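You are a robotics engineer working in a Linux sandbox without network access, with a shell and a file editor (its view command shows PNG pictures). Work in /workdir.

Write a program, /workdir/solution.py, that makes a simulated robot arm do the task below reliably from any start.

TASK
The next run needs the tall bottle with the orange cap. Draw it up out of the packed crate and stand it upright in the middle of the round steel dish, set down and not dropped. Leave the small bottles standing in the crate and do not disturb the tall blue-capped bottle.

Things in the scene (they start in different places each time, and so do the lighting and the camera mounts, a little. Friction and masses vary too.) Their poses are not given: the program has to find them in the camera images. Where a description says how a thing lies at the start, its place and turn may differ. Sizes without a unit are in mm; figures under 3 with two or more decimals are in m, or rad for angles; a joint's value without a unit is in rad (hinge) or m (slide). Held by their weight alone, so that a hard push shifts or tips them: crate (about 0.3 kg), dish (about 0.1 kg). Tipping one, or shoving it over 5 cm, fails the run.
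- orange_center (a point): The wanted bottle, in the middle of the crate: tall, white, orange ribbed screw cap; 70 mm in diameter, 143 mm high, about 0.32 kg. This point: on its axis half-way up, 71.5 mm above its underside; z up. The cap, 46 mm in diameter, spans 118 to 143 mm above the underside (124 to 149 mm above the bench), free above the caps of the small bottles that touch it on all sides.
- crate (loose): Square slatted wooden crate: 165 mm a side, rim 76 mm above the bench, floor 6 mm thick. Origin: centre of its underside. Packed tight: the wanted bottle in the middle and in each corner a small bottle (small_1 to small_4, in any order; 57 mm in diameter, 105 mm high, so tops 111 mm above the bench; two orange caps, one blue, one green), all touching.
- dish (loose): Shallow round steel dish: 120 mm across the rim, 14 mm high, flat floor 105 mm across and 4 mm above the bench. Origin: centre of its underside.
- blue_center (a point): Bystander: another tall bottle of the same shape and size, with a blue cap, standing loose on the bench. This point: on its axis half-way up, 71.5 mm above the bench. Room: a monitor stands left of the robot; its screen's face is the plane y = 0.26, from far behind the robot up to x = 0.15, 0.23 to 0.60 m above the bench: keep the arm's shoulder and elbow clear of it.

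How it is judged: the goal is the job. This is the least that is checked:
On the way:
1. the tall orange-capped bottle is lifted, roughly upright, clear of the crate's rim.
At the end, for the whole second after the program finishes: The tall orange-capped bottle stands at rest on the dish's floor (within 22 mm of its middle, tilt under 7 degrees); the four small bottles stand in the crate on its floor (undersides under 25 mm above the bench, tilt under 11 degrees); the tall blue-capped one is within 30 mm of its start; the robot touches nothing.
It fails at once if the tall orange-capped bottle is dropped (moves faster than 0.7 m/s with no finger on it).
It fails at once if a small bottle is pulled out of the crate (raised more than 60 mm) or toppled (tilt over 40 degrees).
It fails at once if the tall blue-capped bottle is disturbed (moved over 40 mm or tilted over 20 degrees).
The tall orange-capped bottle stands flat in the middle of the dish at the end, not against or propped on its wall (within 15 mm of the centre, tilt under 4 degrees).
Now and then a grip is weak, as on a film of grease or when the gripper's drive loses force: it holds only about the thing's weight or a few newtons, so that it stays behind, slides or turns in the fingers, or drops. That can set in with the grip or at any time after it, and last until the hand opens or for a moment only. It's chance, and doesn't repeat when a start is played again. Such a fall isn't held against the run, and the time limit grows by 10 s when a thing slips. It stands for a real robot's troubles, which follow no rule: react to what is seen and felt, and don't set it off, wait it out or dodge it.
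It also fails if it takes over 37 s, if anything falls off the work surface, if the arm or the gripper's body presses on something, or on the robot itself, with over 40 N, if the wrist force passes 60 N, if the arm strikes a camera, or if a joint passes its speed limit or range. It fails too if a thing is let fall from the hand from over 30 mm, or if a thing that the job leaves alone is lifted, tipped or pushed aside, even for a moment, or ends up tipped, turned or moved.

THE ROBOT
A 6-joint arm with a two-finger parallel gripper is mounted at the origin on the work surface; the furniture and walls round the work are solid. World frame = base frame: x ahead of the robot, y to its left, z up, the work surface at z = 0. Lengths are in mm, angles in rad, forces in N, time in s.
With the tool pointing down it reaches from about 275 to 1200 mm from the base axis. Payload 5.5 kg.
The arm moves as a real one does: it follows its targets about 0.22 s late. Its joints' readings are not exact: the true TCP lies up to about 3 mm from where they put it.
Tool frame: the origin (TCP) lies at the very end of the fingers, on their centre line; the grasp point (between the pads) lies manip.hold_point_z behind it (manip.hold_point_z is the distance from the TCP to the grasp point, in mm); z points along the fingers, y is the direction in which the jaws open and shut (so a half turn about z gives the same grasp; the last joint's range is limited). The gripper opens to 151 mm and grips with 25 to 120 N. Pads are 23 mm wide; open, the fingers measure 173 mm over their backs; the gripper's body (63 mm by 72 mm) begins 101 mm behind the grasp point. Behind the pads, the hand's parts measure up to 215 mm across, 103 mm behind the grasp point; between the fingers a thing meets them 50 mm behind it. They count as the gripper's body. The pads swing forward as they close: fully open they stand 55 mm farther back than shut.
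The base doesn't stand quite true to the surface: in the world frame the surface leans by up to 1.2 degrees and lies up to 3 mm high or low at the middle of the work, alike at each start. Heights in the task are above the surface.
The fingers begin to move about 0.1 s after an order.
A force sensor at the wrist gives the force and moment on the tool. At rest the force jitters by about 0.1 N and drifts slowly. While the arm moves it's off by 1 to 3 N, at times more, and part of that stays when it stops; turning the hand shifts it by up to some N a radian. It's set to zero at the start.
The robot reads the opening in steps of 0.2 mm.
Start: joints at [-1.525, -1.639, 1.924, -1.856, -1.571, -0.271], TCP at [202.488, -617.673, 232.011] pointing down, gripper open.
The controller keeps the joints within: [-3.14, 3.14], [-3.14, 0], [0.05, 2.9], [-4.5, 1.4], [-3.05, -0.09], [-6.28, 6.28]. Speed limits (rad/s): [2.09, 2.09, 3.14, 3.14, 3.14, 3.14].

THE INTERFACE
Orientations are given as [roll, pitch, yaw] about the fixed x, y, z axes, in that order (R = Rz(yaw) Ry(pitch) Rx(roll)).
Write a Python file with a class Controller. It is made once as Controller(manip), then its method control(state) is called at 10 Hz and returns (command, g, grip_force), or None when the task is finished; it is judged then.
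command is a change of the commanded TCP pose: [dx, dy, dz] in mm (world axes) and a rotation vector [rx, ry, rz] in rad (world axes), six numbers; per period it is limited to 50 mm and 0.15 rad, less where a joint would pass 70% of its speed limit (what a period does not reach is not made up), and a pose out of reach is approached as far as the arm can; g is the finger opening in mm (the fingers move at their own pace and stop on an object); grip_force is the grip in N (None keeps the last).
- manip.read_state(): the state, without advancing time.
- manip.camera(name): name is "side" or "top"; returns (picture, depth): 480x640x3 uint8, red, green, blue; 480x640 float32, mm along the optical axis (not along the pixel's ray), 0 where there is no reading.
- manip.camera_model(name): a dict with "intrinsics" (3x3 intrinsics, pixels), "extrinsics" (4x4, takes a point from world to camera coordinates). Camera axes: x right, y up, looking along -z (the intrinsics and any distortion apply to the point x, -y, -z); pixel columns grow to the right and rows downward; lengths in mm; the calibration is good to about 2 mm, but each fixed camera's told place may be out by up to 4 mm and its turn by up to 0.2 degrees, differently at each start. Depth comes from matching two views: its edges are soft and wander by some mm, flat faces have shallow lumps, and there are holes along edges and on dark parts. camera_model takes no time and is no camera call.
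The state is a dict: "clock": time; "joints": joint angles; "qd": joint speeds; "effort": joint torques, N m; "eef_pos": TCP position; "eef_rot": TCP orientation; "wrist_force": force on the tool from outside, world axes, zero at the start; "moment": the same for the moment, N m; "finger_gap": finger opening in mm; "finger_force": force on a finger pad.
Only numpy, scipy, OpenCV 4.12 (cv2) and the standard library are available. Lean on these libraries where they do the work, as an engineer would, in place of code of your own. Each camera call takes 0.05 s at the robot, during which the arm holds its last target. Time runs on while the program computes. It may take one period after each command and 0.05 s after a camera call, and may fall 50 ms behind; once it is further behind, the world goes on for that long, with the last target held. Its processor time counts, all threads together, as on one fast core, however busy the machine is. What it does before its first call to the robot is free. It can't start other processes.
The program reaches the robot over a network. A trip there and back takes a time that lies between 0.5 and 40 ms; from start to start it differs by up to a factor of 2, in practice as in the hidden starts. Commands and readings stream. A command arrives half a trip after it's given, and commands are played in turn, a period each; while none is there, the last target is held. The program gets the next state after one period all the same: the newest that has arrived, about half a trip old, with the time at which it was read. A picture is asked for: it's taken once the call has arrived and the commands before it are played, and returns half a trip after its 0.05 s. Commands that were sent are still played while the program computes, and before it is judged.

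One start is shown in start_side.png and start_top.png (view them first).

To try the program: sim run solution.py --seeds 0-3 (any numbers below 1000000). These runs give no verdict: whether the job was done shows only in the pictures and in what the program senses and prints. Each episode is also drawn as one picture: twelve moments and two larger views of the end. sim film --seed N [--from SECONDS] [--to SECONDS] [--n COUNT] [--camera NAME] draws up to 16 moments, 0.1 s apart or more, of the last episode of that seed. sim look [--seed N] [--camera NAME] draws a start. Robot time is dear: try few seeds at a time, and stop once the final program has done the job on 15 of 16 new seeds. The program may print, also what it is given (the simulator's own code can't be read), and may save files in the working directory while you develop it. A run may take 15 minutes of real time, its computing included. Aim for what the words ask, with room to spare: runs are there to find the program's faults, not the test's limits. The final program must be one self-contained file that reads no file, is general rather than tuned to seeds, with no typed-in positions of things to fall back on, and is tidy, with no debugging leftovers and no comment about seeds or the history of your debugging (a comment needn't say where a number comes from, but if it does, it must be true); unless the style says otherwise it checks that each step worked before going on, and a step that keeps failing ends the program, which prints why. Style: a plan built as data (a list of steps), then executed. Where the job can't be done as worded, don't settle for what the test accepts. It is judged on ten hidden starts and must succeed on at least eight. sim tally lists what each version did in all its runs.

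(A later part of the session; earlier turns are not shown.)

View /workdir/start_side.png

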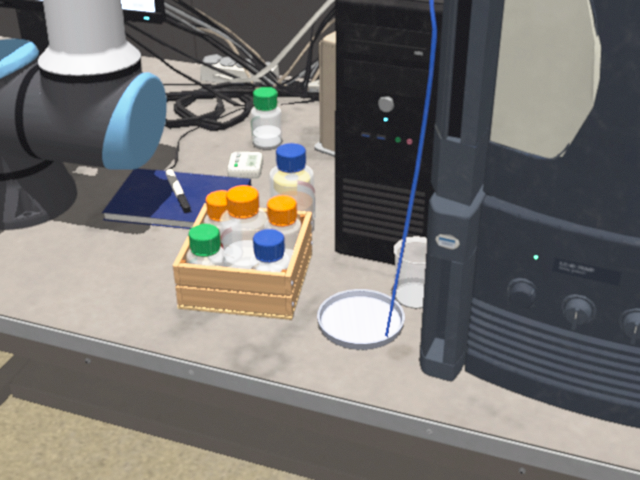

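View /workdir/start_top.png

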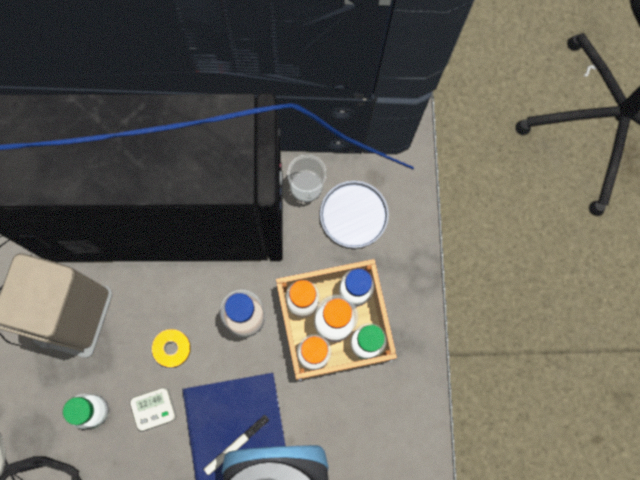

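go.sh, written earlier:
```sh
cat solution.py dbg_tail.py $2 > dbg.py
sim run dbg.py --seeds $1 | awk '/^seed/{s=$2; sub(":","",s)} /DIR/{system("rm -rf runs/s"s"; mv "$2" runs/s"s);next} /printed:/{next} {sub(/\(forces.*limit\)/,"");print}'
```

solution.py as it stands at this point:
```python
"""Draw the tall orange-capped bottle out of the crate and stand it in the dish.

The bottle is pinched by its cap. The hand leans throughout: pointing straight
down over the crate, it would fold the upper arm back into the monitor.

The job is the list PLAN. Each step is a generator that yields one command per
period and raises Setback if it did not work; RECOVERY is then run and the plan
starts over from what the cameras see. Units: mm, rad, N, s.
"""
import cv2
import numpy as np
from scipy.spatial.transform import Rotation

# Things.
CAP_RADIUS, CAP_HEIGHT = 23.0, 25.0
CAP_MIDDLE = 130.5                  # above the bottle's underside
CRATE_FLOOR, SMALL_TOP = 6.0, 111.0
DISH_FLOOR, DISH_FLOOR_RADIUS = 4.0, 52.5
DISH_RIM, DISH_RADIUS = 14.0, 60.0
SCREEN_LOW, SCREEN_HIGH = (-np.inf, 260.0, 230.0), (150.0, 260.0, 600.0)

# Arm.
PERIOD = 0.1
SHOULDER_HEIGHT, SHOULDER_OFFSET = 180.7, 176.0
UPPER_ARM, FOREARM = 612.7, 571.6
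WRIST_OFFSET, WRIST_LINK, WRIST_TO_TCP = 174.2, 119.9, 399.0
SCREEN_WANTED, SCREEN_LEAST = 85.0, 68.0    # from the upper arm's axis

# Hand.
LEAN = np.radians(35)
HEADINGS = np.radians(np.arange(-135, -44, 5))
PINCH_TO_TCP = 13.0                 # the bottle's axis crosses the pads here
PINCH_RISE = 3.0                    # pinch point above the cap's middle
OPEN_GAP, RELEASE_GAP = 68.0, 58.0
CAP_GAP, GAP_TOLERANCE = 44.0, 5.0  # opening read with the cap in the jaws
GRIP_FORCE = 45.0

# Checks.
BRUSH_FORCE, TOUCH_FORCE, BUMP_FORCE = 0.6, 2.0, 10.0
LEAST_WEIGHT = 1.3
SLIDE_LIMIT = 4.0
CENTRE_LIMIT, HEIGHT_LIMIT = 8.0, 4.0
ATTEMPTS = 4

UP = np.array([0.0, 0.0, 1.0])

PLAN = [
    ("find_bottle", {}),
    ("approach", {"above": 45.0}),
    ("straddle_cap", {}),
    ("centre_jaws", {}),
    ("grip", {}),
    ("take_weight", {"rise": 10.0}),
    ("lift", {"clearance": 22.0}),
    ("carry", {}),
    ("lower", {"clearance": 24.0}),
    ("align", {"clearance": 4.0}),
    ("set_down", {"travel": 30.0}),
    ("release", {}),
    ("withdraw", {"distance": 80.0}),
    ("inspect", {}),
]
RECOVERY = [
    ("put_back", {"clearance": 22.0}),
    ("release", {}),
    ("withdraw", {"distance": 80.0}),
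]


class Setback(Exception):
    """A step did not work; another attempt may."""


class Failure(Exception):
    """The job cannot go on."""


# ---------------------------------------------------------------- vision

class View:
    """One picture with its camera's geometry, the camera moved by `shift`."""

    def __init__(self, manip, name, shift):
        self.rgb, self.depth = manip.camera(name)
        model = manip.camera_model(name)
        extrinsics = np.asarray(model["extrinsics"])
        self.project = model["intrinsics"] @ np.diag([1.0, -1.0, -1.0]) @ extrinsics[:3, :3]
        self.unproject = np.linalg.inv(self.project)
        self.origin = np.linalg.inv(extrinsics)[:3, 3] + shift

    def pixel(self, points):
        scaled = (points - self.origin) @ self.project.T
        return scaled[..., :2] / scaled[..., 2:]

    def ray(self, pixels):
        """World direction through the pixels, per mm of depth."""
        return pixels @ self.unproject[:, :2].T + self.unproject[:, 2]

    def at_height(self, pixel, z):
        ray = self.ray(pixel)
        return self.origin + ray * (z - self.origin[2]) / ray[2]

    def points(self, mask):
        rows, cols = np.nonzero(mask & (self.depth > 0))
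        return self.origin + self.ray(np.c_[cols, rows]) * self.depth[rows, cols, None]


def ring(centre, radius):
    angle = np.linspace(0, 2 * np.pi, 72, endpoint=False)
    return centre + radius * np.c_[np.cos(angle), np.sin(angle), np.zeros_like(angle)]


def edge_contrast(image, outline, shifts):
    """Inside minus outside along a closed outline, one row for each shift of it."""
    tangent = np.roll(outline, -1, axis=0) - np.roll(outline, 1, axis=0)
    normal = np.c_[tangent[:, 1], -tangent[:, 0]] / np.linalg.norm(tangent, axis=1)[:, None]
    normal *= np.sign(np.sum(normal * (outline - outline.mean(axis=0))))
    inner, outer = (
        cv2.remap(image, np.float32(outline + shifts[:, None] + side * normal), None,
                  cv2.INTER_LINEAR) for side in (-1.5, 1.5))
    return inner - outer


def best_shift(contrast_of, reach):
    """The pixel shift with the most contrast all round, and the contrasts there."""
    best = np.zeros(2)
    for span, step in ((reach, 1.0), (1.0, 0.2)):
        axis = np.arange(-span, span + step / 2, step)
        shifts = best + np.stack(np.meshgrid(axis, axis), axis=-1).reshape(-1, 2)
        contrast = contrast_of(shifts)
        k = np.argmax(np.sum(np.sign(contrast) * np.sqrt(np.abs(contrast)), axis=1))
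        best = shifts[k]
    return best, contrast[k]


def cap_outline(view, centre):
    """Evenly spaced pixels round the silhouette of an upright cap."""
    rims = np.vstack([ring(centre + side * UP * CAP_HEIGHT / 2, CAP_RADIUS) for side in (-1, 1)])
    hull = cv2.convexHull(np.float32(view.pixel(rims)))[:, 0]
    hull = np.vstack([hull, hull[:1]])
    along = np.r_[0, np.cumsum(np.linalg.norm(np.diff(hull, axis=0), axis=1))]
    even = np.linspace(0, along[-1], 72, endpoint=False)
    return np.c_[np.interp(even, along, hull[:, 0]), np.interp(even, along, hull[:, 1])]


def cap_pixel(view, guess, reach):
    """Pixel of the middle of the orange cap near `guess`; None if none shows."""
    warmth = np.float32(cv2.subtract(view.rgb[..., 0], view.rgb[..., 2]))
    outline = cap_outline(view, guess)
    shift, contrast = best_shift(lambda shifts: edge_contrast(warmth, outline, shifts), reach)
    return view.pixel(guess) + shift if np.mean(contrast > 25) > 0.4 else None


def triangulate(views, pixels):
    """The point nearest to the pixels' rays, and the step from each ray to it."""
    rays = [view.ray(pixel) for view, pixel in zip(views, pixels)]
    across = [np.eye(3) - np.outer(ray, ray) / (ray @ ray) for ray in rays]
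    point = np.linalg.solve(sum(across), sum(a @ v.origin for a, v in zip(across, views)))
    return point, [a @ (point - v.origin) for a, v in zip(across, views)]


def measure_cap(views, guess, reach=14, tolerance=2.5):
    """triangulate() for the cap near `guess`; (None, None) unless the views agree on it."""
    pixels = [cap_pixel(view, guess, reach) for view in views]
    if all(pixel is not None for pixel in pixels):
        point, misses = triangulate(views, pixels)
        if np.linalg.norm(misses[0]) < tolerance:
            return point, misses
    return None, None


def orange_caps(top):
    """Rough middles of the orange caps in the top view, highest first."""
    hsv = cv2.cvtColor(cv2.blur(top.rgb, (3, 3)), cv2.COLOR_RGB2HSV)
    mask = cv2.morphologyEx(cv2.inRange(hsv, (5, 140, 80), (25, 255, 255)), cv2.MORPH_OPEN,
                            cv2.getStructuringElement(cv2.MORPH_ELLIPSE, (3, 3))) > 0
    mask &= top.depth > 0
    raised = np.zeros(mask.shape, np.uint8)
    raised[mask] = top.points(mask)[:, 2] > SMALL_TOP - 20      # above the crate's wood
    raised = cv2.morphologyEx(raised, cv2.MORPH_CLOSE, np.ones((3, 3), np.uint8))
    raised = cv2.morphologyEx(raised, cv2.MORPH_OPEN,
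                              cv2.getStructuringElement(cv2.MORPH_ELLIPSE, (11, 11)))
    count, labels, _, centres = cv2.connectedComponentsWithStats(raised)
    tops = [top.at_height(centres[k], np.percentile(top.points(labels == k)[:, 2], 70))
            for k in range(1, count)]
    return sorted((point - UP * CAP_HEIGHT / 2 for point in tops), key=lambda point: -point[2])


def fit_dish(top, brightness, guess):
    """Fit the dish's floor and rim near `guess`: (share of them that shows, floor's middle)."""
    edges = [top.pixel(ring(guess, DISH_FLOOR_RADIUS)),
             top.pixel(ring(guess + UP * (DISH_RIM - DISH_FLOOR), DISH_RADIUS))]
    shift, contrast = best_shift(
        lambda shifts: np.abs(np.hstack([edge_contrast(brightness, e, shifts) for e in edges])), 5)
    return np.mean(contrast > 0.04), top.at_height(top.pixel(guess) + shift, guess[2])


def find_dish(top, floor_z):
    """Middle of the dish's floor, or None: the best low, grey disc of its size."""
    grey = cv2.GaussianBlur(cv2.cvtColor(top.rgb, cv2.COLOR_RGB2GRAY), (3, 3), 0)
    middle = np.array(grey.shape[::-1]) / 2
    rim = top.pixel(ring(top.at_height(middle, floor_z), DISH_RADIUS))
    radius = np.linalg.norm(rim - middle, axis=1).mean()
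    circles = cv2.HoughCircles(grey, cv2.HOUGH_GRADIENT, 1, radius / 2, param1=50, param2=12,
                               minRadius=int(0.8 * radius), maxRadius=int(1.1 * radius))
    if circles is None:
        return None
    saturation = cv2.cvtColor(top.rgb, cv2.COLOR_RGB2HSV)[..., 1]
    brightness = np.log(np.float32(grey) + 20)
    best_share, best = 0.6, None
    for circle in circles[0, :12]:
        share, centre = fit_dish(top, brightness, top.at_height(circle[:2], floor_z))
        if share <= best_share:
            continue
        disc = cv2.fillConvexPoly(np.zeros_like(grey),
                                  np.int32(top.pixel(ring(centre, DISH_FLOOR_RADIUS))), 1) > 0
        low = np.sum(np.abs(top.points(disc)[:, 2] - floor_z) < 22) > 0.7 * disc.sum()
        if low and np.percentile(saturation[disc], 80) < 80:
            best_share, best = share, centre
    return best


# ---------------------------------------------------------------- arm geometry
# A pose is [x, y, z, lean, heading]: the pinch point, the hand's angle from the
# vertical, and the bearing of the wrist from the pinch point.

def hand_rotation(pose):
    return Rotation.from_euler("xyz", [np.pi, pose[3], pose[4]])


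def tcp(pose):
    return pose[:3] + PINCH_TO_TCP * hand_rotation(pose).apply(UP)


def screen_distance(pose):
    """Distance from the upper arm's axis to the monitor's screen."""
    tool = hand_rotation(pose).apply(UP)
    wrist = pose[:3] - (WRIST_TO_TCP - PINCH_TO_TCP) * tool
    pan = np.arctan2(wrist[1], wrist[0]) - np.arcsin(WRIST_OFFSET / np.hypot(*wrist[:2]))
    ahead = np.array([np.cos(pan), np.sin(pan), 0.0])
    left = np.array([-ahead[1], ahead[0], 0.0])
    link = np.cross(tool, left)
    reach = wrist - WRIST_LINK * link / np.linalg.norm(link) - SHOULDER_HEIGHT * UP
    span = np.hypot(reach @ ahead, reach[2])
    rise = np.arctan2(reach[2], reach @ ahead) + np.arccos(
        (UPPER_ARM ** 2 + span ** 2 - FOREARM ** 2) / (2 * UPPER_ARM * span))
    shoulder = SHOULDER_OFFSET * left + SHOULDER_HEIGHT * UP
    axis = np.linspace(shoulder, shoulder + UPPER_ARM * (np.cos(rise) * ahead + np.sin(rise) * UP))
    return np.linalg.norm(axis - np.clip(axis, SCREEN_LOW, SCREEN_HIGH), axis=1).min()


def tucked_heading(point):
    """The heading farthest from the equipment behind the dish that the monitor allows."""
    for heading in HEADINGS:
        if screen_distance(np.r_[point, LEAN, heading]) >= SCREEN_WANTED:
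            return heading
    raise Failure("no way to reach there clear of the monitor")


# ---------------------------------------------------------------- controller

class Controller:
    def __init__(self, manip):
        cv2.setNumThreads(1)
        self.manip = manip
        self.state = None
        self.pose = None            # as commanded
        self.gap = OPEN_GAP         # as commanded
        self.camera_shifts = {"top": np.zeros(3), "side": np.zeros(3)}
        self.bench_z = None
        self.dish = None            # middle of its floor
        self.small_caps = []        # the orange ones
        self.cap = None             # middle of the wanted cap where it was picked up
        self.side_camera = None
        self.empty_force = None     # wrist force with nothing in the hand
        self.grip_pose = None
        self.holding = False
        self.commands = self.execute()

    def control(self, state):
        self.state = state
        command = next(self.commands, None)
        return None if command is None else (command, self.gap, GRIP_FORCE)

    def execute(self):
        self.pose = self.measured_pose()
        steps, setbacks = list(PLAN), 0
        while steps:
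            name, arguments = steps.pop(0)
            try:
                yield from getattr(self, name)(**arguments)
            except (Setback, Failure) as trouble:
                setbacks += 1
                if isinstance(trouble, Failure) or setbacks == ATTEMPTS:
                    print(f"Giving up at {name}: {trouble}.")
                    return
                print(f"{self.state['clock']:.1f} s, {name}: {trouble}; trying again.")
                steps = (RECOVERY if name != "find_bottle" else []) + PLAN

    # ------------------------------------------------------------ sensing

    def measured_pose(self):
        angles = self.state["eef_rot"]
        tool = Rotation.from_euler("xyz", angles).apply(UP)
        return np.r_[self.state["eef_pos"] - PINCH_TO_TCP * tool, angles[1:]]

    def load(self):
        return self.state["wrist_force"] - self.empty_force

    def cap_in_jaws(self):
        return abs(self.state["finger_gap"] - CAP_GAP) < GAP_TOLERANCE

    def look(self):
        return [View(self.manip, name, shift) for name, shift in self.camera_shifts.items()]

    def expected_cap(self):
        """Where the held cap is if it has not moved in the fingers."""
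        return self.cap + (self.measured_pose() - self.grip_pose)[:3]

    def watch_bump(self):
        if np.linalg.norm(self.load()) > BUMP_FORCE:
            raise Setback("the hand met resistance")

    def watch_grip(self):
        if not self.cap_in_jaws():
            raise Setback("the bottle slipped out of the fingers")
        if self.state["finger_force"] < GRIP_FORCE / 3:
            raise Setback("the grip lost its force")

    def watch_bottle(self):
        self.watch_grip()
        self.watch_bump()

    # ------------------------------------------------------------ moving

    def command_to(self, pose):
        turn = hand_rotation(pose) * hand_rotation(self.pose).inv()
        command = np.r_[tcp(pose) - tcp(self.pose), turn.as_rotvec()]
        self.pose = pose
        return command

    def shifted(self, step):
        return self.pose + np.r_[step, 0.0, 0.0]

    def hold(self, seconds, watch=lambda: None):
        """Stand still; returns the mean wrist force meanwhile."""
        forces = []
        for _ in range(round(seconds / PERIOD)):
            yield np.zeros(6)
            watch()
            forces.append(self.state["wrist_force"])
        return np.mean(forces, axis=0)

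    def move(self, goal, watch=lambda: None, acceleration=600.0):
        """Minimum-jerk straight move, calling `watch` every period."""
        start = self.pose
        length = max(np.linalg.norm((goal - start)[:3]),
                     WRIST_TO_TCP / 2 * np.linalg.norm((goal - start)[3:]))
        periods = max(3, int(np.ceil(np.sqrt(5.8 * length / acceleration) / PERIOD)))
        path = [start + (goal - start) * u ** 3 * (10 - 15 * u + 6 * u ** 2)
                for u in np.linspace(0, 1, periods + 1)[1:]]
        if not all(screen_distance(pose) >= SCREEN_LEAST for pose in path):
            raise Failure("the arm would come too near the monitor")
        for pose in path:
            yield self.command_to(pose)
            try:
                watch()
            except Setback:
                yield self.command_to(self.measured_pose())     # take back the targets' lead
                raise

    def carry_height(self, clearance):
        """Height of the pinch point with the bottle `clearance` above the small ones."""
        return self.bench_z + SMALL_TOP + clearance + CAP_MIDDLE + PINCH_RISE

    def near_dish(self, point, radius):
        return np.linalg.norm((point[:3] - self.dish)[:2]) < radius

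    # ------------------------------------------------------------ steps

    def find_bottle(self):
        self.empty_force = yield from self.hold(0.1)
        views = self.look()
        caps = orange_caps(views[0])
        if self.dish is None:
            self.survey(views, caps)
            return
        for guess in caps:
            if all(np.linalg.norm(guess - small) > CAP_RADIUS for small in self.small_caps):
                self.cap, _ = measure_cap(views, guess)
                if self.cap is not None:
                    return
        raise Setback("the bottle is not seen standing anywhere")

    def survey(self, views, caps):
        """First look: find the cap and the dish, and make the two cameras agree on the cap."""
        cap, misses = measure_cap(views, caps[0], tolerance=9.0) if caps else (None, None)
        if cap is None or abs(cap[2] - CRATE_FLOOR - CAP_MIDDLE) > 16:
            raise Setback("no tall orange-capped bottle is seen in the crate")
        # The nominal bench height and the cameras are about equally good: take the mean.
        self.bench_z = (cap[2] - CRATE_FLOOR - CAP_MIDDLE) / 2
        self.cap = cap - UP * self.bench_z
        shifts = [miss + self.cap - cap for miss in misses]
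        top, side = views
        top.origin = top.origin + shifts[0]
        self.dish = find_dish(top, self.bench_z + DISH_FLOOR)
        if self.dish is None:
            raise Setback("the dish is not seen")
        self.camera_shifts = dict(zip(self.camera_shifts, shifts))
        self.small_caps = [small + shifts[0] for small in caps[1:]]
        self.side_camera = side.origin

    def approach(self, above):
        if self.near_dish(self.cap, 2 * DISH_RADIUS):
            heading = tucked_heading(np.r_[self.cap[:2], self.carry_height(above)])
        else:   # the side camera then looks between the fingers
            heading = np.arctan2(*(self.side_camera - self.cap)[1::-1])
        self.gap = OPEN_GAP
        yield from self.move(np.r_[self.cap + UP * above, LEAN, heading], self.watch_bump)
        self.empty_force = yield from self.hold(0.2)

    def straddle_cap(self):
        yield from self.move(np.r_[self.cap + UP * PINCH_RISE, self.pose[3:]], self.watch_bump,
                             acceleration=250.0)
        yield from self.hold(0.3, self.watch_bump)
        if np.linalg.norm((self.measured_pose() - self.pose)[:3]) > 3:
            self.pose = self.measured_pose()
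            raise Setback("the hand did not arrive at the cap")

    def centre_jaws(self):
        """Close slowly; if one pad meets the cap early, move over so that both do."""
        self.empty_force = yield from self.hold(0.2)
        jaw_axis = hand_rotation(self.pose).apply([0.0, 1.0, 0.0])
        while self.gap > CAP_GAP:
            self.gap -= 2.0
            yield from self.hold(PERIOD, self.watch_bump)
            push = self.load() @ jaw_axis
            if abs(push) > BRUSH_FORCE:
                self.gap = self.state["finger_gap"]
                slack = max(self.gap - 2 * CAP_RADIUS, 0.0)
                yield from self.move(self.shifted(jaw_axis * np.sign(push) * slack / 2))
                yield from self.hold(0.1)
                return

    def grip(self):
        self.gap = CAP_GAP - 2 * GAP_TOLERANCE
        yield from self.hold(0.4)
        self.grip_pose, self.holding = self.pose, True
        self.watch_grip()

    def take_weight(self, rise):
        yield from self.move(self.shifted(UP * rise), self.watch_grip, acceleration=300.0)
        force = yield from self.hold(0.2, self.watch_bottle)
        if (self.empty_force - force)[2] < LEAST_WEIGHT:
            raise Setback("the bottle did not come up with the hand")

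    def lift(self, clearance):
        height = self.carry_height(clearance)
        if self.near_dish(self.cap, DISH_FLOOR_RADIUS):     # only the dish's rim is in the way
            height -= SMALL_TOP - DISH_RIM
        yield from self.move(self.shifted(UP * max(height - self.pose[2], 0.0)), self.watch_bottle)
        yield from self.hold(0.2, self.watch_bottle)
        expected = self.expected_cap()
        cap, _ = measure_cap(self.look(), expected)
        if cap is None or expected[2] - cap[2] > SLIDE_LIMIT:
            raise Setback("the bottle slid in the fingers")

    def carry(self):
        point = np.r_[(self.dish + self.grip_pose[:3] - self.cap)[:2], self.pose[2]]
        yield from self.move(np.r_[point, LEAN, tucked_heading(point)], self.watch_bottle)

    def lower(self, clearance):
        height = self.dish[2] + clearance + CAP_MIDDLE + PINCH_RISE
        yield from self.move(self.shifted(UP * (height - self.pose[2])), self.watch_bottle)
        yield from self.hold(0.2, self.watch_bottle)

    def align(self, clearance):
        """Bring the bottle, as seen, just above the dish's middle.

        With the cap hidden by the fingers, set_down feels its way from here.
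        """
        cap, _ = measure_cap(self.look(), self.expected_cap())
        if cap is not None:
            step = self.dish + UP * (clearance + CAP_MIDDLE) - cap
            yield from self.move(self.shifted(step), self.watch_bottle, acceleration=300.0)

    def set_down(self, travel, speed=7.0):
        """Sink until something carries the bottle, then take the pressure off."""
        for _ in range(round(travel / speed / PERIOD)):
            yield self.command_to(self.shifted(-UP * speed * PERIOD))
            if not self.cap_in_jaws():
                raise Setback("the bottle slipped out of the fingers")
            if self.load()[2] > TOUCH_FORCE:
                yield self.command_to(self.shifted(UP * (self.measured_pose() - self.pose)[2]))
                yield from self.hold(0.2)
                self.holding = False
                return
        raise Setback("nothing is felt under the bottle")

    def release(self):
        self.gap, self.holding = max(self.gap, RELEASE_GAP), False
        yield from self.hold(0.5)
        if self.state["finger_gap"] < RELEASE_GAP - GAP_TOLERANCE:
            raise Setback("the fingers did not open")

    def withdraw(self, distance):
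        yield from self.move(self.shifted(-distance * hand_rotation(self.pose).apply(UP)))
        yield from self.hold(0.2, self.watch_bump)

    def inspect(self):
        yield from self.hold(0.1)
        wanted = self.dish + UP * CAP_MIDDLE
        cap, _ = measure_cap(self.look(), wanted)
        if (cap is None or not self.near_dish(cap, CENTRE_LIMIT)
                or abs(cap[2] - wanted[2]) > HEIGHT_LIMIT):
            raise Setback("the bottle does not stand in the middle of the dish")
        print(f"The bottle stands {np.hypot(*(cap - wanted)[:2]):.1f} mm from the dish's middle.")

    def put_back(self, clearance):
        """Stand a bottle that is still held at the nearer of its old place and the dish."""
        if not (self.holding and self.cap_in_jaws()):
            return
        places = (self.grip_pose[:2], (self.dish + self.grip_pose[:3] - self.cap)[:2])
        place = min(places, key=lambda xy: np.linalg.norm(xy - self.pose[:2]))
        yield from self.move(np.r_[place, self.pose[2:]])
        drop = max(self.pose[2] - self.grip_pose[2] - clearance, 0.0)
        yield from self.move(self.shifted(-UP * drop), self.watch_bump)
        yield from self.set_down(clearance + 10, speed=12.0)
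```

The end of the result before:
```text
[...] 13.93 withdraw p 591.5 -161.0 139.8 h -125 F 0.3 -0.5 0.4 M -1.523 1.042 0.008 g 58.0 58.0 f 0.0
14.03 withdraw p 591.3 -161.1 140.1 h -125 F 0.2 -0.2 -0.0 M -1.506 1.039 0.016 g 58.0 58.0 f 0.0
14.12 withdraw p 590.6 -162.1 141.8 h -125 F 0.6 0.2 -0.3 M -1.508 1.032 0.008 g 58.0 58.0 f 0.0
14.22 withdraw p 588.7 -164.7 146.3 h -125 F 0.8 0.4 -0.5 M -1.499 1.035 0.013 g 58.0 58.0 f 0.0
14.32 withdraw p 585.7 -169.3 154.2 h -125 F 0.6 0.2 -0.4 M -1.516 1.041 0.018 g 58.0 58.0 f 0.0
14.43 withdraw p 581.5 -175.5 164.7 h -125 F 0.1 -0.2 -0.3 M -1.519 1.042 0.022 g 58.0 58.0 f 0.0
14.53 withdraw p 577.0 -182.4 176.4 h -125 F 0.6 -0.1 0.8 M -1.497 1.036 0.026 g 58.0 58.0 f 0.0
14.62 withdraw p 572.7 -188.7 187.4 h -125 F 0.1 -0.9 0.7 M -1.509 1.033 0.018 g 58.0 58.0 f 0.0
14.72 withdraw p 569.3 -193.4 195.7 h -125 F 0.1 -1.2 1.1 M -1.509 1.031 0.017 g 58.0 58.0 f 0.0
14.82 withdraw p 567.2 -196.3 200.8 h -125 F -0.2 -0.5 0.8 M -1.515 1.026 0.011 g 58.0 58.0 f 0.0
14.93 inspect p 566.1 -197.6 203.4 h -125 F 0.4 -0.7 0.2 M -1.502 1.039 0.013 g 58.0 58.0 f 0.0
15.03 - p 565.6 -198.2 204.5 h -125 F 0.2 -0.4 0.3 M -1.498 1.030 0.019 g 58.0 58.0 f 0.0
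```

```bash
cd /workdir; awk '$1>5 && $1<16' runs/s12/log | cut -d' ' -f1-12,17-
```

View /workdir/pics/film_22_12.png

```text
5.02 centre_jaws p 429.6 -129.9 140.3 h -61 F -0.3 0.1 0.0 g 50.0 54.0 f 0.0
5.12 centre_jaws p 429.6 -129.9 140.3 h -61 F -0.3 0.1 -0.0 g 48.0 52.0 f 0.0
5.22 centre_jaws p 429.7 -129.9 140.3 h -61 F 0.5 0.5 0.8 g 49.9 49.9 f 0.4
5.32 centre_jaws p 429.7 -129.9 140.4 h -61 F 0.7 0.6 1.2 g 49.9 48.0 f 0.6
5.42 centre_jaws p 429.8 -129.8 140.3 h -61 F -0.1 0.4 -0.4 g 49.9 49.9 f 0.2
5.52 centre_jaws p 430.2 -129.5 140.3 h -61 F 0.1 0.2 -0.3 g 49.9 49.9 f 0.2
5.62 grip p 430.7 -129.3 140.3 h -61 F -0.3 -0.0 -0.2 g 34.0 49.9 f 0.0
5.72 grip p 431.0 -129.1 140.3 h -61 F -0.2 0.1 -0.2 g 34.0 49.9 f 0.0
5.82 grip p 431.4 -129.2 140.6 h -61 F 0.1 -0.6 5.9 g 34.0 44.0 f 45.3
5.92 grip p 431.4 -129.2 140.6 h -61 F -0.1 -0.8 6.6 g 34.0 44.0 f 45.3
6.02 take_weight p 431.4 -129.1 140.6 h -61 F -0.2 -0.8 6.7 g 34.0 44.0 f 45.3
6.12 take_weight p 431.4 -129.1 140.6 h -61 F -0.3 -0.9 5.9 g 34.0 44.0 f 45.4
6.22 take_weight p 431.4 -129.0 140.7 h -61 F -0.0 -0.1 -1.4 g 34.0 43.8 f 46.2
6.32 take_weight p 431.3 -128.9 141.6 h -61 F -0.1 0.0 -1.6 g 34.0 45.1 f 16.5
6.42 take_weight p 431.3 -128.9 143.7 h -61 F 0.1 0.1 -1.6 g 34.0 45.1 f 15.6
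6.52 take_weight p 431.3 -128.9 146.4 h -61 F -1.1 2.6 -0.0 g 34.0 43.6 f 47.1
6.62 take_weight p 431.3 -128.9 148.2 h -61 F -0.1 0.1 -2.4 g 34.0 43.6 f 47.1
6.72 lift p 431.3 -128.9 149.3 h -61 F -0.2 0.0 -2.0 g 34.0 43.6 f 47.1
6.82 lift p 431.3 -128.9 149.8 h -61 F -0.1 0.0 -2.4 g 34.0 43.6 f 47.1
6.92 lift p 431.2 -128.9 150.4 h -61 F -0.0 0.4 -2.6 g 34.0 43.6 f 47.1
7.02 lift p 431.2 -128.8 152.3 h -61 F 0.1 0.2 -3.2 g 34.0 43.6 f 47.1
7.12 lift p 431.2 -128.8 157.3 h -61 F -0.2 0.0 -3.5 g 34.0 43.6 f 47.1
7.22 lift p 431.2 -128.9 166.6 h -61 F -0.7 -0.1 -2.9 g 34.0 43.6 f 47.1
7.32 lift p 431.3 -129.0 179.9 h -61 F -0.3 -0.6 -3.1 g 34.0 43.6 f 47.1
7.42 lift p 431.5 -129.1 196.5 h -61 F 0.6 -1.0 -2.0 g 34.0 43.6 f 47.1
7.52 lift p 431.6 -129.3 214.3 h -61 F 0.6 0.2 -2.0 g 34.0 43.6 f 47.1
7.62 lift p 431.7 -129.3 231.4 h -61 F -0.6 0.1 -0.7 g 34.0 43.6 f 47.1
7.72 lift p 431.7 -129.3 245.7 h -61 F -0.1 0.1 -1.6 g 34.0 43.6 f 47.1
7.82 lift p 431.6 -129.2 255.9 h -61 F -0.1 0.5 -1.7 g 34.0 43.6 f 47.1
7.92 lift p 431.5 -129.1 261.9 h -61 F -0.3 0.0 -1.7 g 34.0 43.6 f 47.1
8.02 put_back p 431.4 -129.0 264.9 h -61 F -0.1 -0.1 -2.4 g 34.0 43.6 f 47.1
8.24 put_back p 431.3 -128.9 266.8 h -61 F -0.1 0.2 -2.7 g 34.0 43.6 f 47.1
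8.34 put_back p 431.3 -128.9 267.0 h -61 F -0.3 0.1 -2.6 g 34.0 43.6 f 47.1
8.44 put_back p 431.3 -128.9 267.1 h -61 F -0.3 0.1 -2.6 g 34.0 43.6 f 47.1
8.54 put_back p 431.3 -128.9 267.1 h -61 F -0.1 0.1 -2.6 g 34.0 43.6 f 47.1
8.64 put_back p 431.3 -128.9 266.8 h -61 F -0.2 0.1 -2.3 g 34.0 43.6 f 47.1
8.74 put_back p 431.3 -129.0 265.2 h -61 F 0.0 0.3 -1.9 g 34.0 43.6 f 47.1
8.84 put_back p 431.4 -129.0 260.7 h -61 F -0.4 0.2 -1.6 g 34.0 43.6 f 47.1
8.94 put_back p 431.5 -129.1 252.4 h -61 F -0.4 -0.7 -1.3 g 34.0 43.6 f 47.1
9.04 put_back p 431.5 -129.2 240.3 h -61 F 0.5 0.1 -1.2 g 34.0 43.6 f 47.1
9.14 put_back p 431.6 -129.2 225.5 h -61 F 0.3 -0.2 -2.8 g 34.0 43.6 f 47.1
9.24 put_back p 431.6 -129.2 209.4 h -61 F -0.3 0.2 -2.5 g 34.0 43.6 f 47.2
9.34 put_back p 431.5 -129.1 194.1 h -61 F -0.4 0.4 -3.0 g 34.0 43.6 f 47.2
9.44 put_back p 431.4 -129.0 181.3 h -61 F -0.4 0.2 -3.1 g 34.0 43.6 f 47.2
9.54 put_back p 431.3 -128.9 172.2 h -61 F -0.0 -0.2 -3.3 g 34.0 43.6 f 47.2
9.64 put_back p 431.2 -128.9 166.8 h -61 F 0.1 -0.1 -2.7 g 34.0 43.6 f 47.2
9.74 put_back p 431.2 -128.9 163.8 h -61 F 0.1 0.0 -2.5 g 34.0 43.6 f 47.2
9.84 put_back p 431.3 -128.9 161.8 h -61 F -0.2 0.3 -2.4 g 34.0 43.6 f 47.2
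9.94 put_back p 431.2 -128.9 160.3 h -61 F -0.2 0.0 -2.3 g 34.0 43.6 f 47.2
10.04 put_back p 431.3 -128.9 159.0 h -61 F -0.1 -0.2 -2.3 g 34.0 43.6 f 47.2
10.14 put_back p 431.3 -128.9 157.7 h -61 F -0.1 0.0 -2.5 g 34.0 43.6 f 47.2
10.24 put_back p 431.3 -128.9 156.5 h -61 F 0.1 0.1 -2.6 g 34.0 43.6 f 47.2
10.34 put_back p 431.3 -128.9 155.3 h -61 F -0.1 0.1 -2.4 g 34.0 43.6 f 47.2
10.44 put_back p 431.3 -128.9 154.1 h -61 F -0.2 0.2 -2.3 g 34.0 43.6 f 47.2
10.54 put_back p 431.3 -128.9 152.9 h -61 F -0.3 0.1 -2.2 g 34.0 43.6 f 47.2
10.64 put_back p 431.3 -128.9 151.7 h -61 F -0.2 -0.0 -2.3 g 34.0 43.6 f 47.2
10.74 put_back p 431.3 -128.9 150.5 h -61 F -0.5 -0.4 -2.3 g 34.0 43.6 f 47.2
10.84 put_back p 431.2 -128.9 149.3 h -61 F -0.1 -0.2 -2.4 g 34.0 43.6 f 47.2
10.94 put_back p 431.3 -128.9 148.1 h -61 F -0.5 0.0 -2.4 g 34.0 43.6 f 47.2
11.04 put_back p 431.3 -128.9 146.9 h -61 F -0.2 0.1 -2.3 g 34.0 43.6 f 47.2
11.14 put_back p 431.3 -128.8 145.8 h -61 F 0.5 1.6 13.6 g 34.0 43.6 f 48.4
11.24 put_back p 431.6 -128.8 145.6 h -61 F -1.7 4.0 32.0 g 34.0 43.6 f 49.7
11.34 put_back p 431.6 -128.9 145.7 h -61 F -1.6 3.1 21.0 g 34.0 43.6 f 48.8
11.44 release p 431.5 -128.9 145.9 h -61 F -1.0 1.8 11.8 g 58.0 43.6 f 48.2
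11.54 release p 431.4 -128.9 145.9 h -61 F -0.5 1.2 7.2 g 58.0 43.6 f 47.8
11.64 release p 431.3 -128.9 145.8 h -61 F -0.2 -0.0 0.2 g 58.0 56.4 f 0.0
11.74 release p 431.3 -128.9 145.8 h -61 F -0.4 0.1 0.1 g 58.0 58.0 f 0.0
11.84 release p 431.3 -128.9 145.8 h -61 F -0.3 0.0 0.2 g 58.0 58.0 f 0.0
11.94 withdraw p 431.3 -128.9 145.8 h -61 F -0.2 0.1 0.3 g 58.0 58.0 f 0.0
12.04 withdraw p 431.3 -128.9 145.9 h -61 F -0.3 0.1 0.1 g 58.0 58.0 f 0.0
12.14 withdraw p 431.4 -129.1 146.2 h -61 F -0.3 0.2 -0.0 g 58.0 58.0 f 0.0
12.24 withdraw p 431.9 -130.2 147.9 h -61 F -0.7 0.3 -0.6 g 58.0 58.0 f 0.0
12.34 withdraw p 433.5 -132.9 152.5 h -61 F -0.3 0.5 -1.1 g 58.0 58.0 f 0.0
12.44 withdraw p 436.1 -137.8 160.3 h -61 F -0.6 0.6 -0.9 g 58.0 58.0 f 0.0
12.54 withdraw p 439.8 -144.4 170.9 h -61 F 0.1 0.6 0.1 g 58.0 58.0 f 0.0
12.64 withdraw p 443.8 -151.7 182.6 h -61 F -0.1 0.0 0.3 g 58.0 58.0 f 0.0
12.74 withdraw p 447.5 -158.4 193.4 h -61 F -0.5 0.2 0.8 g 58.0 58.0 f 0.0
12.84 withdraw p 450.3 -163.5 201.7 h -61 F -0.4 -0.4 1.3 g 58.0 58.0 f 0.0
12.94 withdraw p 451.9 -166.6 206.8 h -61 F -0.3 -0.1 0.3 g 58.0 58.0 f 0.0
13.04 find_bottle p 452.7 -168.1 209.4 h -61 F 0.1 -0.0 0.3 g 58.0 58.0 f 0.0
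13.14 approach p 453.1 -168.7 210.5 h -61 F -0.5 0.2 0.1 g 68.0 58.0 f 0.0
13.37 approach p 453.3 -169.1 211.2 h -61 F -0.2 0.2 0.1 g 68.0 58.0 f 0.0
13.47 approach p 453.1 -168.9 211.1 h -61 F -0.3 -0.0 0.1 g 68.0 67.8 f 0.0
13.57 approach p 452.3 -167.5 210.1 h -61 F 0.3 -0.6 0.4 g 68.0 68.0 f 0.0
13.67 approach p 450.2 -164.1 207.5 h -61 F -0.3 -0.9 0.1 g 68.0 68.0 f 0.0
13.77 approach p 446.7 -158.2 203.2 h -61 F 0.0 -0.7 0.2 g 68.0 68.0 f 0.0
13.87 approach p 442.2 -150.8 197.8 h -61 F -0.1 -0.2 1.0 g 68.0 68.0 f 0.0
13.97 approach p 437.7 -143.4 192.3 h -61 F 0.0 0.3 -0.3 g 68.0 68.0 f 0.0
14.07 approach p 434.0 -137.3 187.9 h -61 F 0.3 0.3 -0.2 g 68.0 68.0 f 0.0
14.17 approach p 431.7 -133.6 185.1 h -61 F -0.3 0.5 -0.3 g 68.0 68.0 f 0.0
14.27 straddle_cap p 430.6 -131.6 183.7 h -61 F -0.2 0.0 -0.1 g 68.0 68.0 f 0.0
14.37 straddle_cap p 430.1 -130.8 183.0 h -61 F -0.2 -0.1 0.1 g 68.0 68.0 f 0.0
14.47 straddle_cap p 429.9 -130.5 182.6 h -61 F -0.1 0.1 0.5 g 68.0 68.0 f 0.0
14.57 straddle_cap p 429.8 -130.3 181.6 h -61 F 0.0 0.1 0.3 g 68.0 68.0 f 0.0
14.67 straddle_cap p 429.8 -130.3 179.3 h -61 F -0.1 0.4 0.0 g 68.0 68.0 f 0.0
14.77 straddle_cap p 429.8 -130.3 175.2 h -61 F -0.4 -0.0 0.3 g 68.0 68.0 f 0.0
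14.87 straddle_cap p 429.8 -130.3 169.5 h -61 F -0.6 0.1 0.6 g 68.0 68.0 f 0.0
14.97 straddle_cap p 429.8 -130.3 162.7 h -61 F -0.3 -0.7 -0.4 g 68.0 68.0 f 0.0
15.07 straddle_cap p 429.7 -130.2 155.9 h -61 F -0.3 -0.5 -0.5 g 68.0 68.0 f 0.0
15.17 straddle_cap p 429.7 -130.2 149.9 h -61 F -0.9 0.6 -0.5 g 68.0 68.0 f 0.0
15.27 straddle_cap p 429.7 -130.2 145.5 h -61 F -0.2 -0.2 -0.2 g 68.0 68.0 f 0.0
15.37 straddle_cap p 429.6 -130.1 142.9 h -61 F -0.2 -0.0 -0.3 g 68.0 68.0 f 0.0
15.47 straddle_cap p 429.7 -130.2 141.6 h -61 F -0.1 0.4 0.0 g 68.0 68.0 f 0.0
15.57 centre_jaws p 429.7 -130.2 141.0 h -61 F -0.2 0.2 0.0 g 68.0 68.0 f 0.0
15.67 centre_jaws p 429.7 -130.2 140.7 h -61 F -0.4 0.2 0.3 g 68.0 68.0 f 0.0
15.77 centre_jaws p 429.7 -130.2 140.6 h -61 F -0.4 0.2 0.2 g 66.0 68.0 f 0.0
15.87 centre_jaws p 429.7 -130.2 140.6 h -61 F -0.3 0.2 0.2 g 64.0 68.0 f 0.0
15.97 centre_jaws p 429.7 -130.2 140.6 h -61 F -0.4 0.2 0.1 g 62.0 66.0 f 0.0
```

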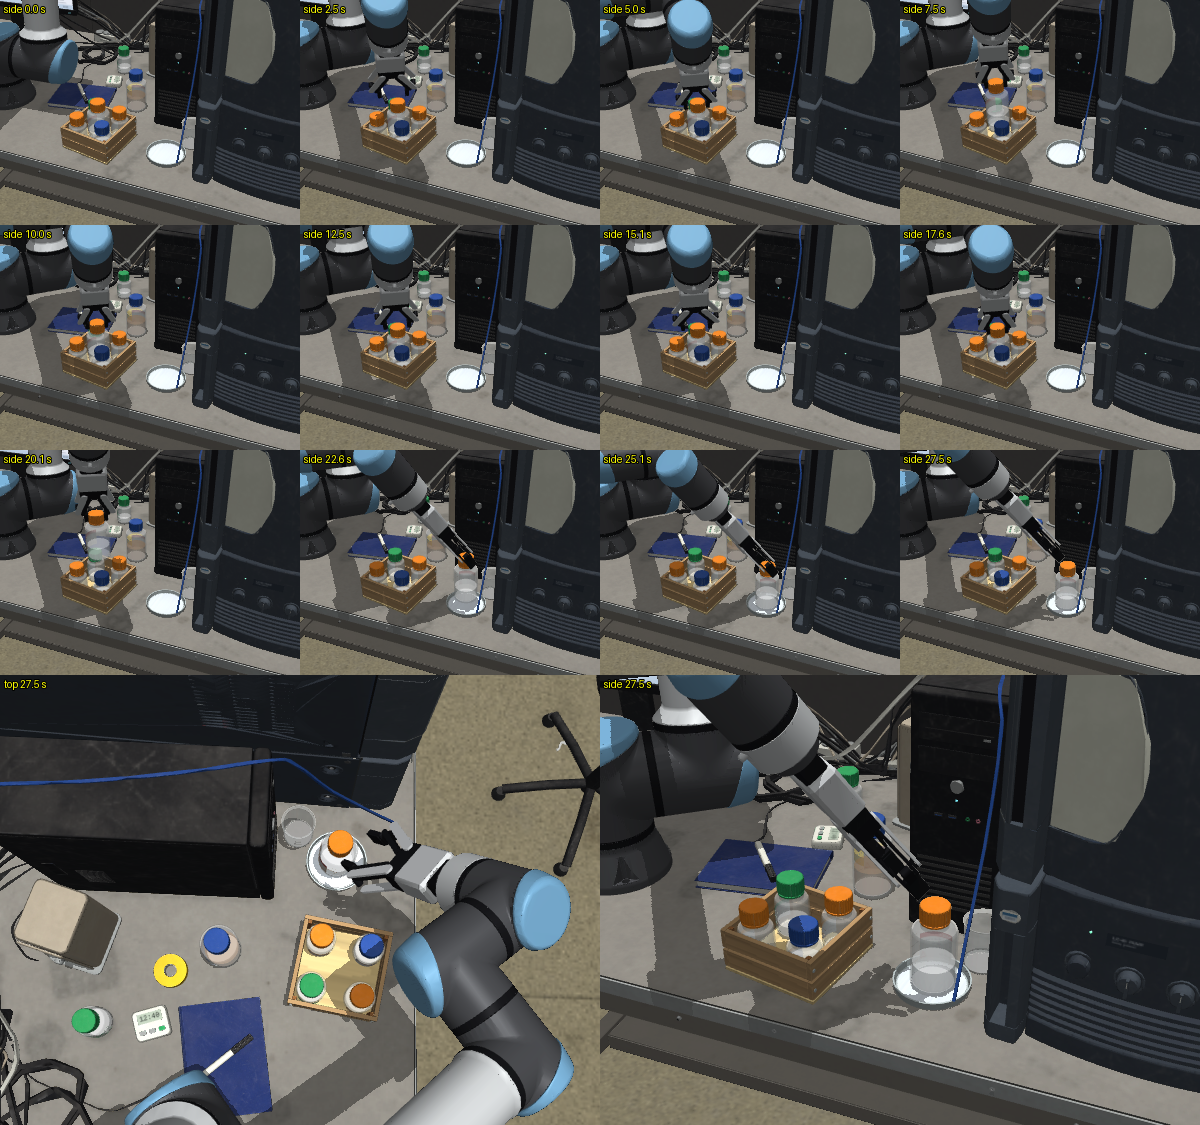

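```bash
cd /workdir; python3 - <<'E'
s=open('solution.py').read()
def R(a,b):
    global s
    assert s.count(a)==1,a
    s=s.replace(a,b)
R('''LEAST_WEIGHT = 1.3
SLIDE_LIMIT = 4.0
CENTRE_LIMIT, HEIGHT_LIMIT = 8.0, 4.0
ATTEMPTS = 4
''','''LEAST_WEIGHT = 1.0
SLIDE_LIMIT = 5.0
CENTRE_LIMIT, HEIGHT_LIMIT = 8.0, 7.0
ATTEMPTS = 4
''')
R('''GRIP_FORCE = 45.0
''','''GRIP_FORCE = 45.0
WITHDRAWAL = 80.0
TOUCH_SPEED = 6.0
''')
R('''    ("withdraw", {"distance": 80.0}),
    ("inspect", {}),''','''    ("withdraw", {}),
    ("inspect", {}),''')
R('''RECOVERY = [
    ("put_back", {"clearance": 22.0}),
    ("release", {}),
    ("withdraw", {"distance": 80.0}),
]''','''PUT_DOWN = [
    ("go_over_nearest_place", {}),
    ("lower", {"clearance": 24.0}),
    ("align", {"clearance": 4.0}),
    ("set_down", {"travel": 32.0}),
]
LET_GO = [
    ("release", {}),
    ("withdraw", {}),
]''')
R('''    ("align", {"clearance": 4.0}),
    ("set_down", {"travel": 30.0}),''','''    ("align", {"clearance": 3.0}),
    ("set_down", {"travel": 32.0}),''')
R('''period and raises Setback if it did not work; RECOVERY is then run and the plan
starts over from what the cameras see. Units: mm, rad, N, s.''','''period and raises Setback if it did not work. The bottle is then put down, if it
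is still held, and let go, and the plan starts over from what the cameras see.
Units: mm, rad, N, s.''')
R('''                steps = (RECOVERY if name != "find_bottle" else []) + PLAN
''','''                steps = list(PLAN) if name == "find_bottle" else LET_GO + PLAN
                if self.holding and self.cap_in_jaws():
                    steps = PUT_DOWN + steps
''')
R('''def screen_distance(pose):''','''def withdrawn(pose):
    return np.r_[pose[:3] - WITHDRAWAL * hand_rotation(pose).apply(UP), pose[3:]]


def screen_distance(pose):''')
R('''        if screen_distance(np.r_[point, LEAN, heading]) >= SCREEN_WANTED:''','''        pose = np.r_[point, LEAN, heading]
        if min(screen_distance(pose), screen_distance(withdrawn(pose))) >= SCREEN_WANTED:''')
R("85.0, 68.0 ","78.0, 66.0 ")
R('''        self.side_camera = None
''','''        self.destination = None     # the same where it is to be put down
        self.side_camera = None
''')
R("(self.measured_pose() - self.grip_pose)[:3]","(self.pose - self.grip_pose)[:3]")
R('''    def watch_grip(self):
        if not self.cap_in_jaws():
            raise Setback("the bottle slipped out of the fingers")
        if self.state["finger_force"] < GRIP_FORCE / 3:
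            raise Setback("the grip lost its force")

    def watch_bottle(self):
        self.watch_grip()
        self.watch_bump()
''','''    def watch_jaws(self):
        if not self.cap_in_jaws():
            raise Setback("the cap is not between the fingers")

    def watch_grip(self):
        self.watch_jaws()
        if self.state["finger_force"] < GRIP_FORCE / 2:
            raise Setback("the grip is weak")

    def watch_outbound(self):
        """Over the bottle's old place a weak grip means going back; past it, going on."""
        if np.linalg.norm((self.pose - self.grip_pose)[:2]) < CAP_RADIUS:
            self.watch_grip()
        self.watch_bottle()

    def watch_bottle(self):
        self.watch_jaws()
        self.watch_bump()
''')
R('''        yield from self.move(self.shifted(UP * max(height - self.pose[2], 0.0)), self.watch_bottle)
        yield from self.hold(0.2, self.watch_bottle)''','''        rise = max(height - self.pose[2], 0.0)
        yield from self.move(self.shifted(UP * rise), self.watch_outbound)
        yield from self.hold(0.2, self.watch_outbound)''')
R("force = yield from self.hold(0.2, self.watch_bottle)","force = yield from self.hold(0.2, self.watch_outbound)")
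a=s.index("    def carry(self):");s=s[:a]+'''    def carry(self):
        self.destination = self.dish + UP * CAP_MIDDLE
        point = self.over_destination()[:3]
        yield from self.move(np.r_[point, LEAN, tucked_heading(point)], self.watch_outbound)

    def go_over_nearest_place(self):
        """Make for the nearer of the bottle's old place and the dish."""
        self.destination = min((self.cap, self.dish + UP * CAP_MIDDLE),
                               key=lambda place: np.hypot(*(place - self.expected_cap())[:2]))
        goal = self.over_destination()
        if np.linalg.norm(goal - self.pose) > 1:
            yield from self.move(goal, self.watch_jaws)

    def lower(self, clearance):
        drop = self.expected_cap()[2] - self.destination[2] - clearance
        if drop > 0:
            yield from self.move(self.shifted(-UP * drop), self.watch_bottle)
        yield from self.hold(0.2, self.watch_jaws)

    def align(self, clearance):
        """Bring the bottle, as seen, just above its destination.

        With the cap hidden by the fingers, set_down feels its way from here.
        """
        cap, _ = measure_cap(self.look(), self.expected_cap())
        if cap is not None and cap[2] > self.destination[2] + clearance:
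            step = self.destination + UP * clearance - cap
            yield from self.move(self.shifted(step), self.watch_bottle, acceleration=300.0)

    def set_down(self, travel):
        """Sink until something carries the bottle, then take the pressure off."""
        for _ in range(round(travel / TOUCH_SPEED / PERIOD)):
            self.watch_jaws()
            # A weak grip slides down the cap instead of pressing: then the weight is just gone.
            overdue = self.expected_cap()[2] < self.destination[2] - HEIGHT_LIMIT
            if self.load()[2] > (-LEAST_WEIGHT if overdue else TOUCH_FORCE):
                yield self.command_to(self.shifted(UP * (self.measured_pose() - self.pose)[2]))
                yield from self.hold(0.2)
                return
            yield self.command_to(self.shifted(-UP * TOUCH_SPEED * PERIOD))
        raise Setback("nothing is felt under the bottle")

    def release(self):
        self.gap, self.holding = max(self.gap, RELEASE_GAP), False
        for _ in range(20):
            yield from self.hold(PERIOD)
            if self.state["finger_gap"] > RELEASE_GAP - GAP_TOLERANCE:
                return
        raise Setback("the fingers did not open")

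    def withdraw(self):
        yield from self.move(withdrawn(self.pose))
        yield from self.hold(0.2, self.watch_bump)

    def inspect(self):
        yield from self.hold(0.1)
        cap, _ = measure_cap(self.look(), self.destination)
        if (cap is None or not self.near_dish(cap, CENTRE_LIMIT)
                or abs(cap[2] - self.destination[2]) > HEIGHT_LIMIT):
            raise Setback("the bottle does not stand in the middle of the dish")
        offset = np.hypot(*(cap - self.dish)[:2])
        print(f"The bottle stands {offset:.1f} mm from the dish's middle.")
'''
R('''    def near_dish(self''','''    def over_destination(self):
        return self.shifted(np.r_[(self.destination - self.expected_cap())[:2], 0.0])

    def near_dish(self''')
R("0.6, 2.0, 10.0","0.6, 1.5, 10.0")
open('solution.py','w').write(s)
E
cat > cl.py <<'E'
from solution import *
import itertools
w=[]
for cx,cy,dx,dy in itertools.product((400,490),(-95,-170),(580,620,675),(-105,-200)):
    c=np.array([cx,cy,267.]);d=np.array([dx,dy,267.]);h=np.arctan2(-1074-cy,928-cx)
    a=np.r_[c,LEAN,h];b=np.r_[d,LEAN,tucked_heading(d)];st=np.r_[202.5,-617.7,245,0,-1.254]
    P=np.linspace(a,b,20)
    print(cx,cy,dx,dy,round(np.degrees(b[4])),[round(min(map(screen_distance,Q))) for Q in (np.linspace(st,a-[0,0,85,0,0],20),P,[withdrawn(p) for p in P],[withdrawn(b-[0,0,130,0,0])])])
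E
python3 cl.py; bash go.sh 100-103
```

```text
400 -95 580 -105 -115 [104, 84, 87, 111]
400 -95 580 -200 -135 [104, 84, 80, 109]
400 -95 620 -105 -120 [104, 90, 88, 113]
400 -95 620 -200 -135 [104, 90, 94, 123]
400 -95 675 -105 -130 [104, 90, 84, 110]
400 -95 675 -200 -135 [104, 90, 107, 142]
400 -170 580 -105 -115 [138, 84, 87, 111]
400 -170 580 -200 -135 [138, 84, 80, 109]
400 -170 620 -105 -120 [138, 91, 88, 113]
400 -170 620 -200 -135 [138, 101, 94, 123]
400 -170 675 -105 -130 [138, 94, 84, 110]
400 -170 675 -200 -135 [138, 121, 114, 142]
490 -95 580 -105 -115 [128, 84, 87, 111]
490 -95 580 -200 -135 [128, 84, 80, 109]
490 -95 620 -105 -120 [128, 91, 88, 113]
490 -95 620 -200 -135 [128, 101, 94, 123]
490 -95 675 -105 -130 [128, 94, 84, 110]
490 -95 675 -200 -135 [128, 119, 114, 142]
490 -170 580 -105 -115 [142, 84, 87, 111]
490 -170 580 -200 -135 [142, 84, 80, 109]
490 -170 620 -105 -120 [142, 91, 88, 113]
490 -170 620 -200 -135 [142, 101, 94, 123]
490 -170 675 -105 -130 [142, 94, 84, 110]
490 -170 675 -200 -135 [142, 121, 114, 142]
seed 100: ran (15.8 s)
  peaks : {'wrist_N': 9.7, 'joint_speed': 0.45}
       cap [ 464.7 -158.8  139.3] -> (array([ 1.8, -0.8, -0.8]), 0.2)
       cap [ 466.5 -159.6  264.5] -> (array([-1.2,  0.8, -3.7]), 0.2)
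       cap [ 653.2 -169.3  159.5] -> (array([ 3.7, -0.1, -0.9]), 0.2)
       cap [ 653.2 -169.3  135.5] -> (array([ 1.6, -0.3, -1.9]), 0.1)
    The bottle stands 1.6 mm from the dish's middle.
seed 101: ran (22.54 s)
  peaks : {'wrist_N': 9.82, 'joint_speed': 0.46}
       cap [ 450.6 -158.8  137.3] -> (array([ 1.2, -2.1, -2.3]), 1.8)
    6.3 s, take_weight: the grip is weak; trying again.
       cap [ 451.9 -160.9  135.8] -> (array([-1.3,  0.3, -0.2]), 0.0)
       cap [ 449.5 -159.5  136.4] -> (array([ 1.8, -1.3, -0.7]), 0.1)
       cap [ 451.3 -160.8  262.7] -> (array([-1.9,  1.4, -2.5]), 0.4)
       cap [ 647.9 -153.1  157.7] -> (array([ 1.3, -0.1,  2.1]), 0.8)
       cap [ 647.9 -153.1  133.7] -> (array([ 1.5, -0.4, -0.6]), 0.0)
    The bottle stands 1.6 mm from the dish's middle.
seed 102: ran (15.8 s)
  peaks : {'wrist_N': 20.56, 'joint_speed': 0.39}
       cap [ 434.8 -118.6  137.9] -> (array([-2.2, -2.7, -5.1]), 4.1)
       cap [ 432.5 -121.3  261.6] -> (array([-2.5, -0.4, -1.7]), 0.2)
       cap [ 613.6 -151.5  156.6] -> (array([ 0.1, -1. ,  0.5]), 0.8)
       cap [ 613.6 -151.5  132.6] -> (array([ 0.3,  1. , -1.4]), 0.4)
    The bottle stands 1.0 mm from the dish's middle.
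seed 103: ran (15.79 s)
  peaks : {'wrist_N': 9.19, 'joint_speed': 0.4}
       cap [ 443.3 -140.2  136.8] -> (array([-2.3, -2.9,  6.5]), 4.0)
       cap [ 441.1 -143.1  266.9] -> (array([-0.8,  0. , -1.3]), 0.1)
       cap [ 615.2 -128.4  161.9] -> (array([-8.2,  1.4, -0. ]), 0.9)
       cap [ 615.2 -128.4  137.9] -> (array([ 1.5, -0.7, -1.2]), 0.6)
    The bottle stands 1.7 mm from the dish's middle.
seed 100 drawn, picture: /workdir/pics/film_26_100.png
seed 101 drawn, picture: /workdir/pics/film_26_101.png
seed 102 drawn, picture: /workdir/pics/film_26_102.png
seed 103 drawn, picture: /workdir/pics/film_26_103.png
4 run
```

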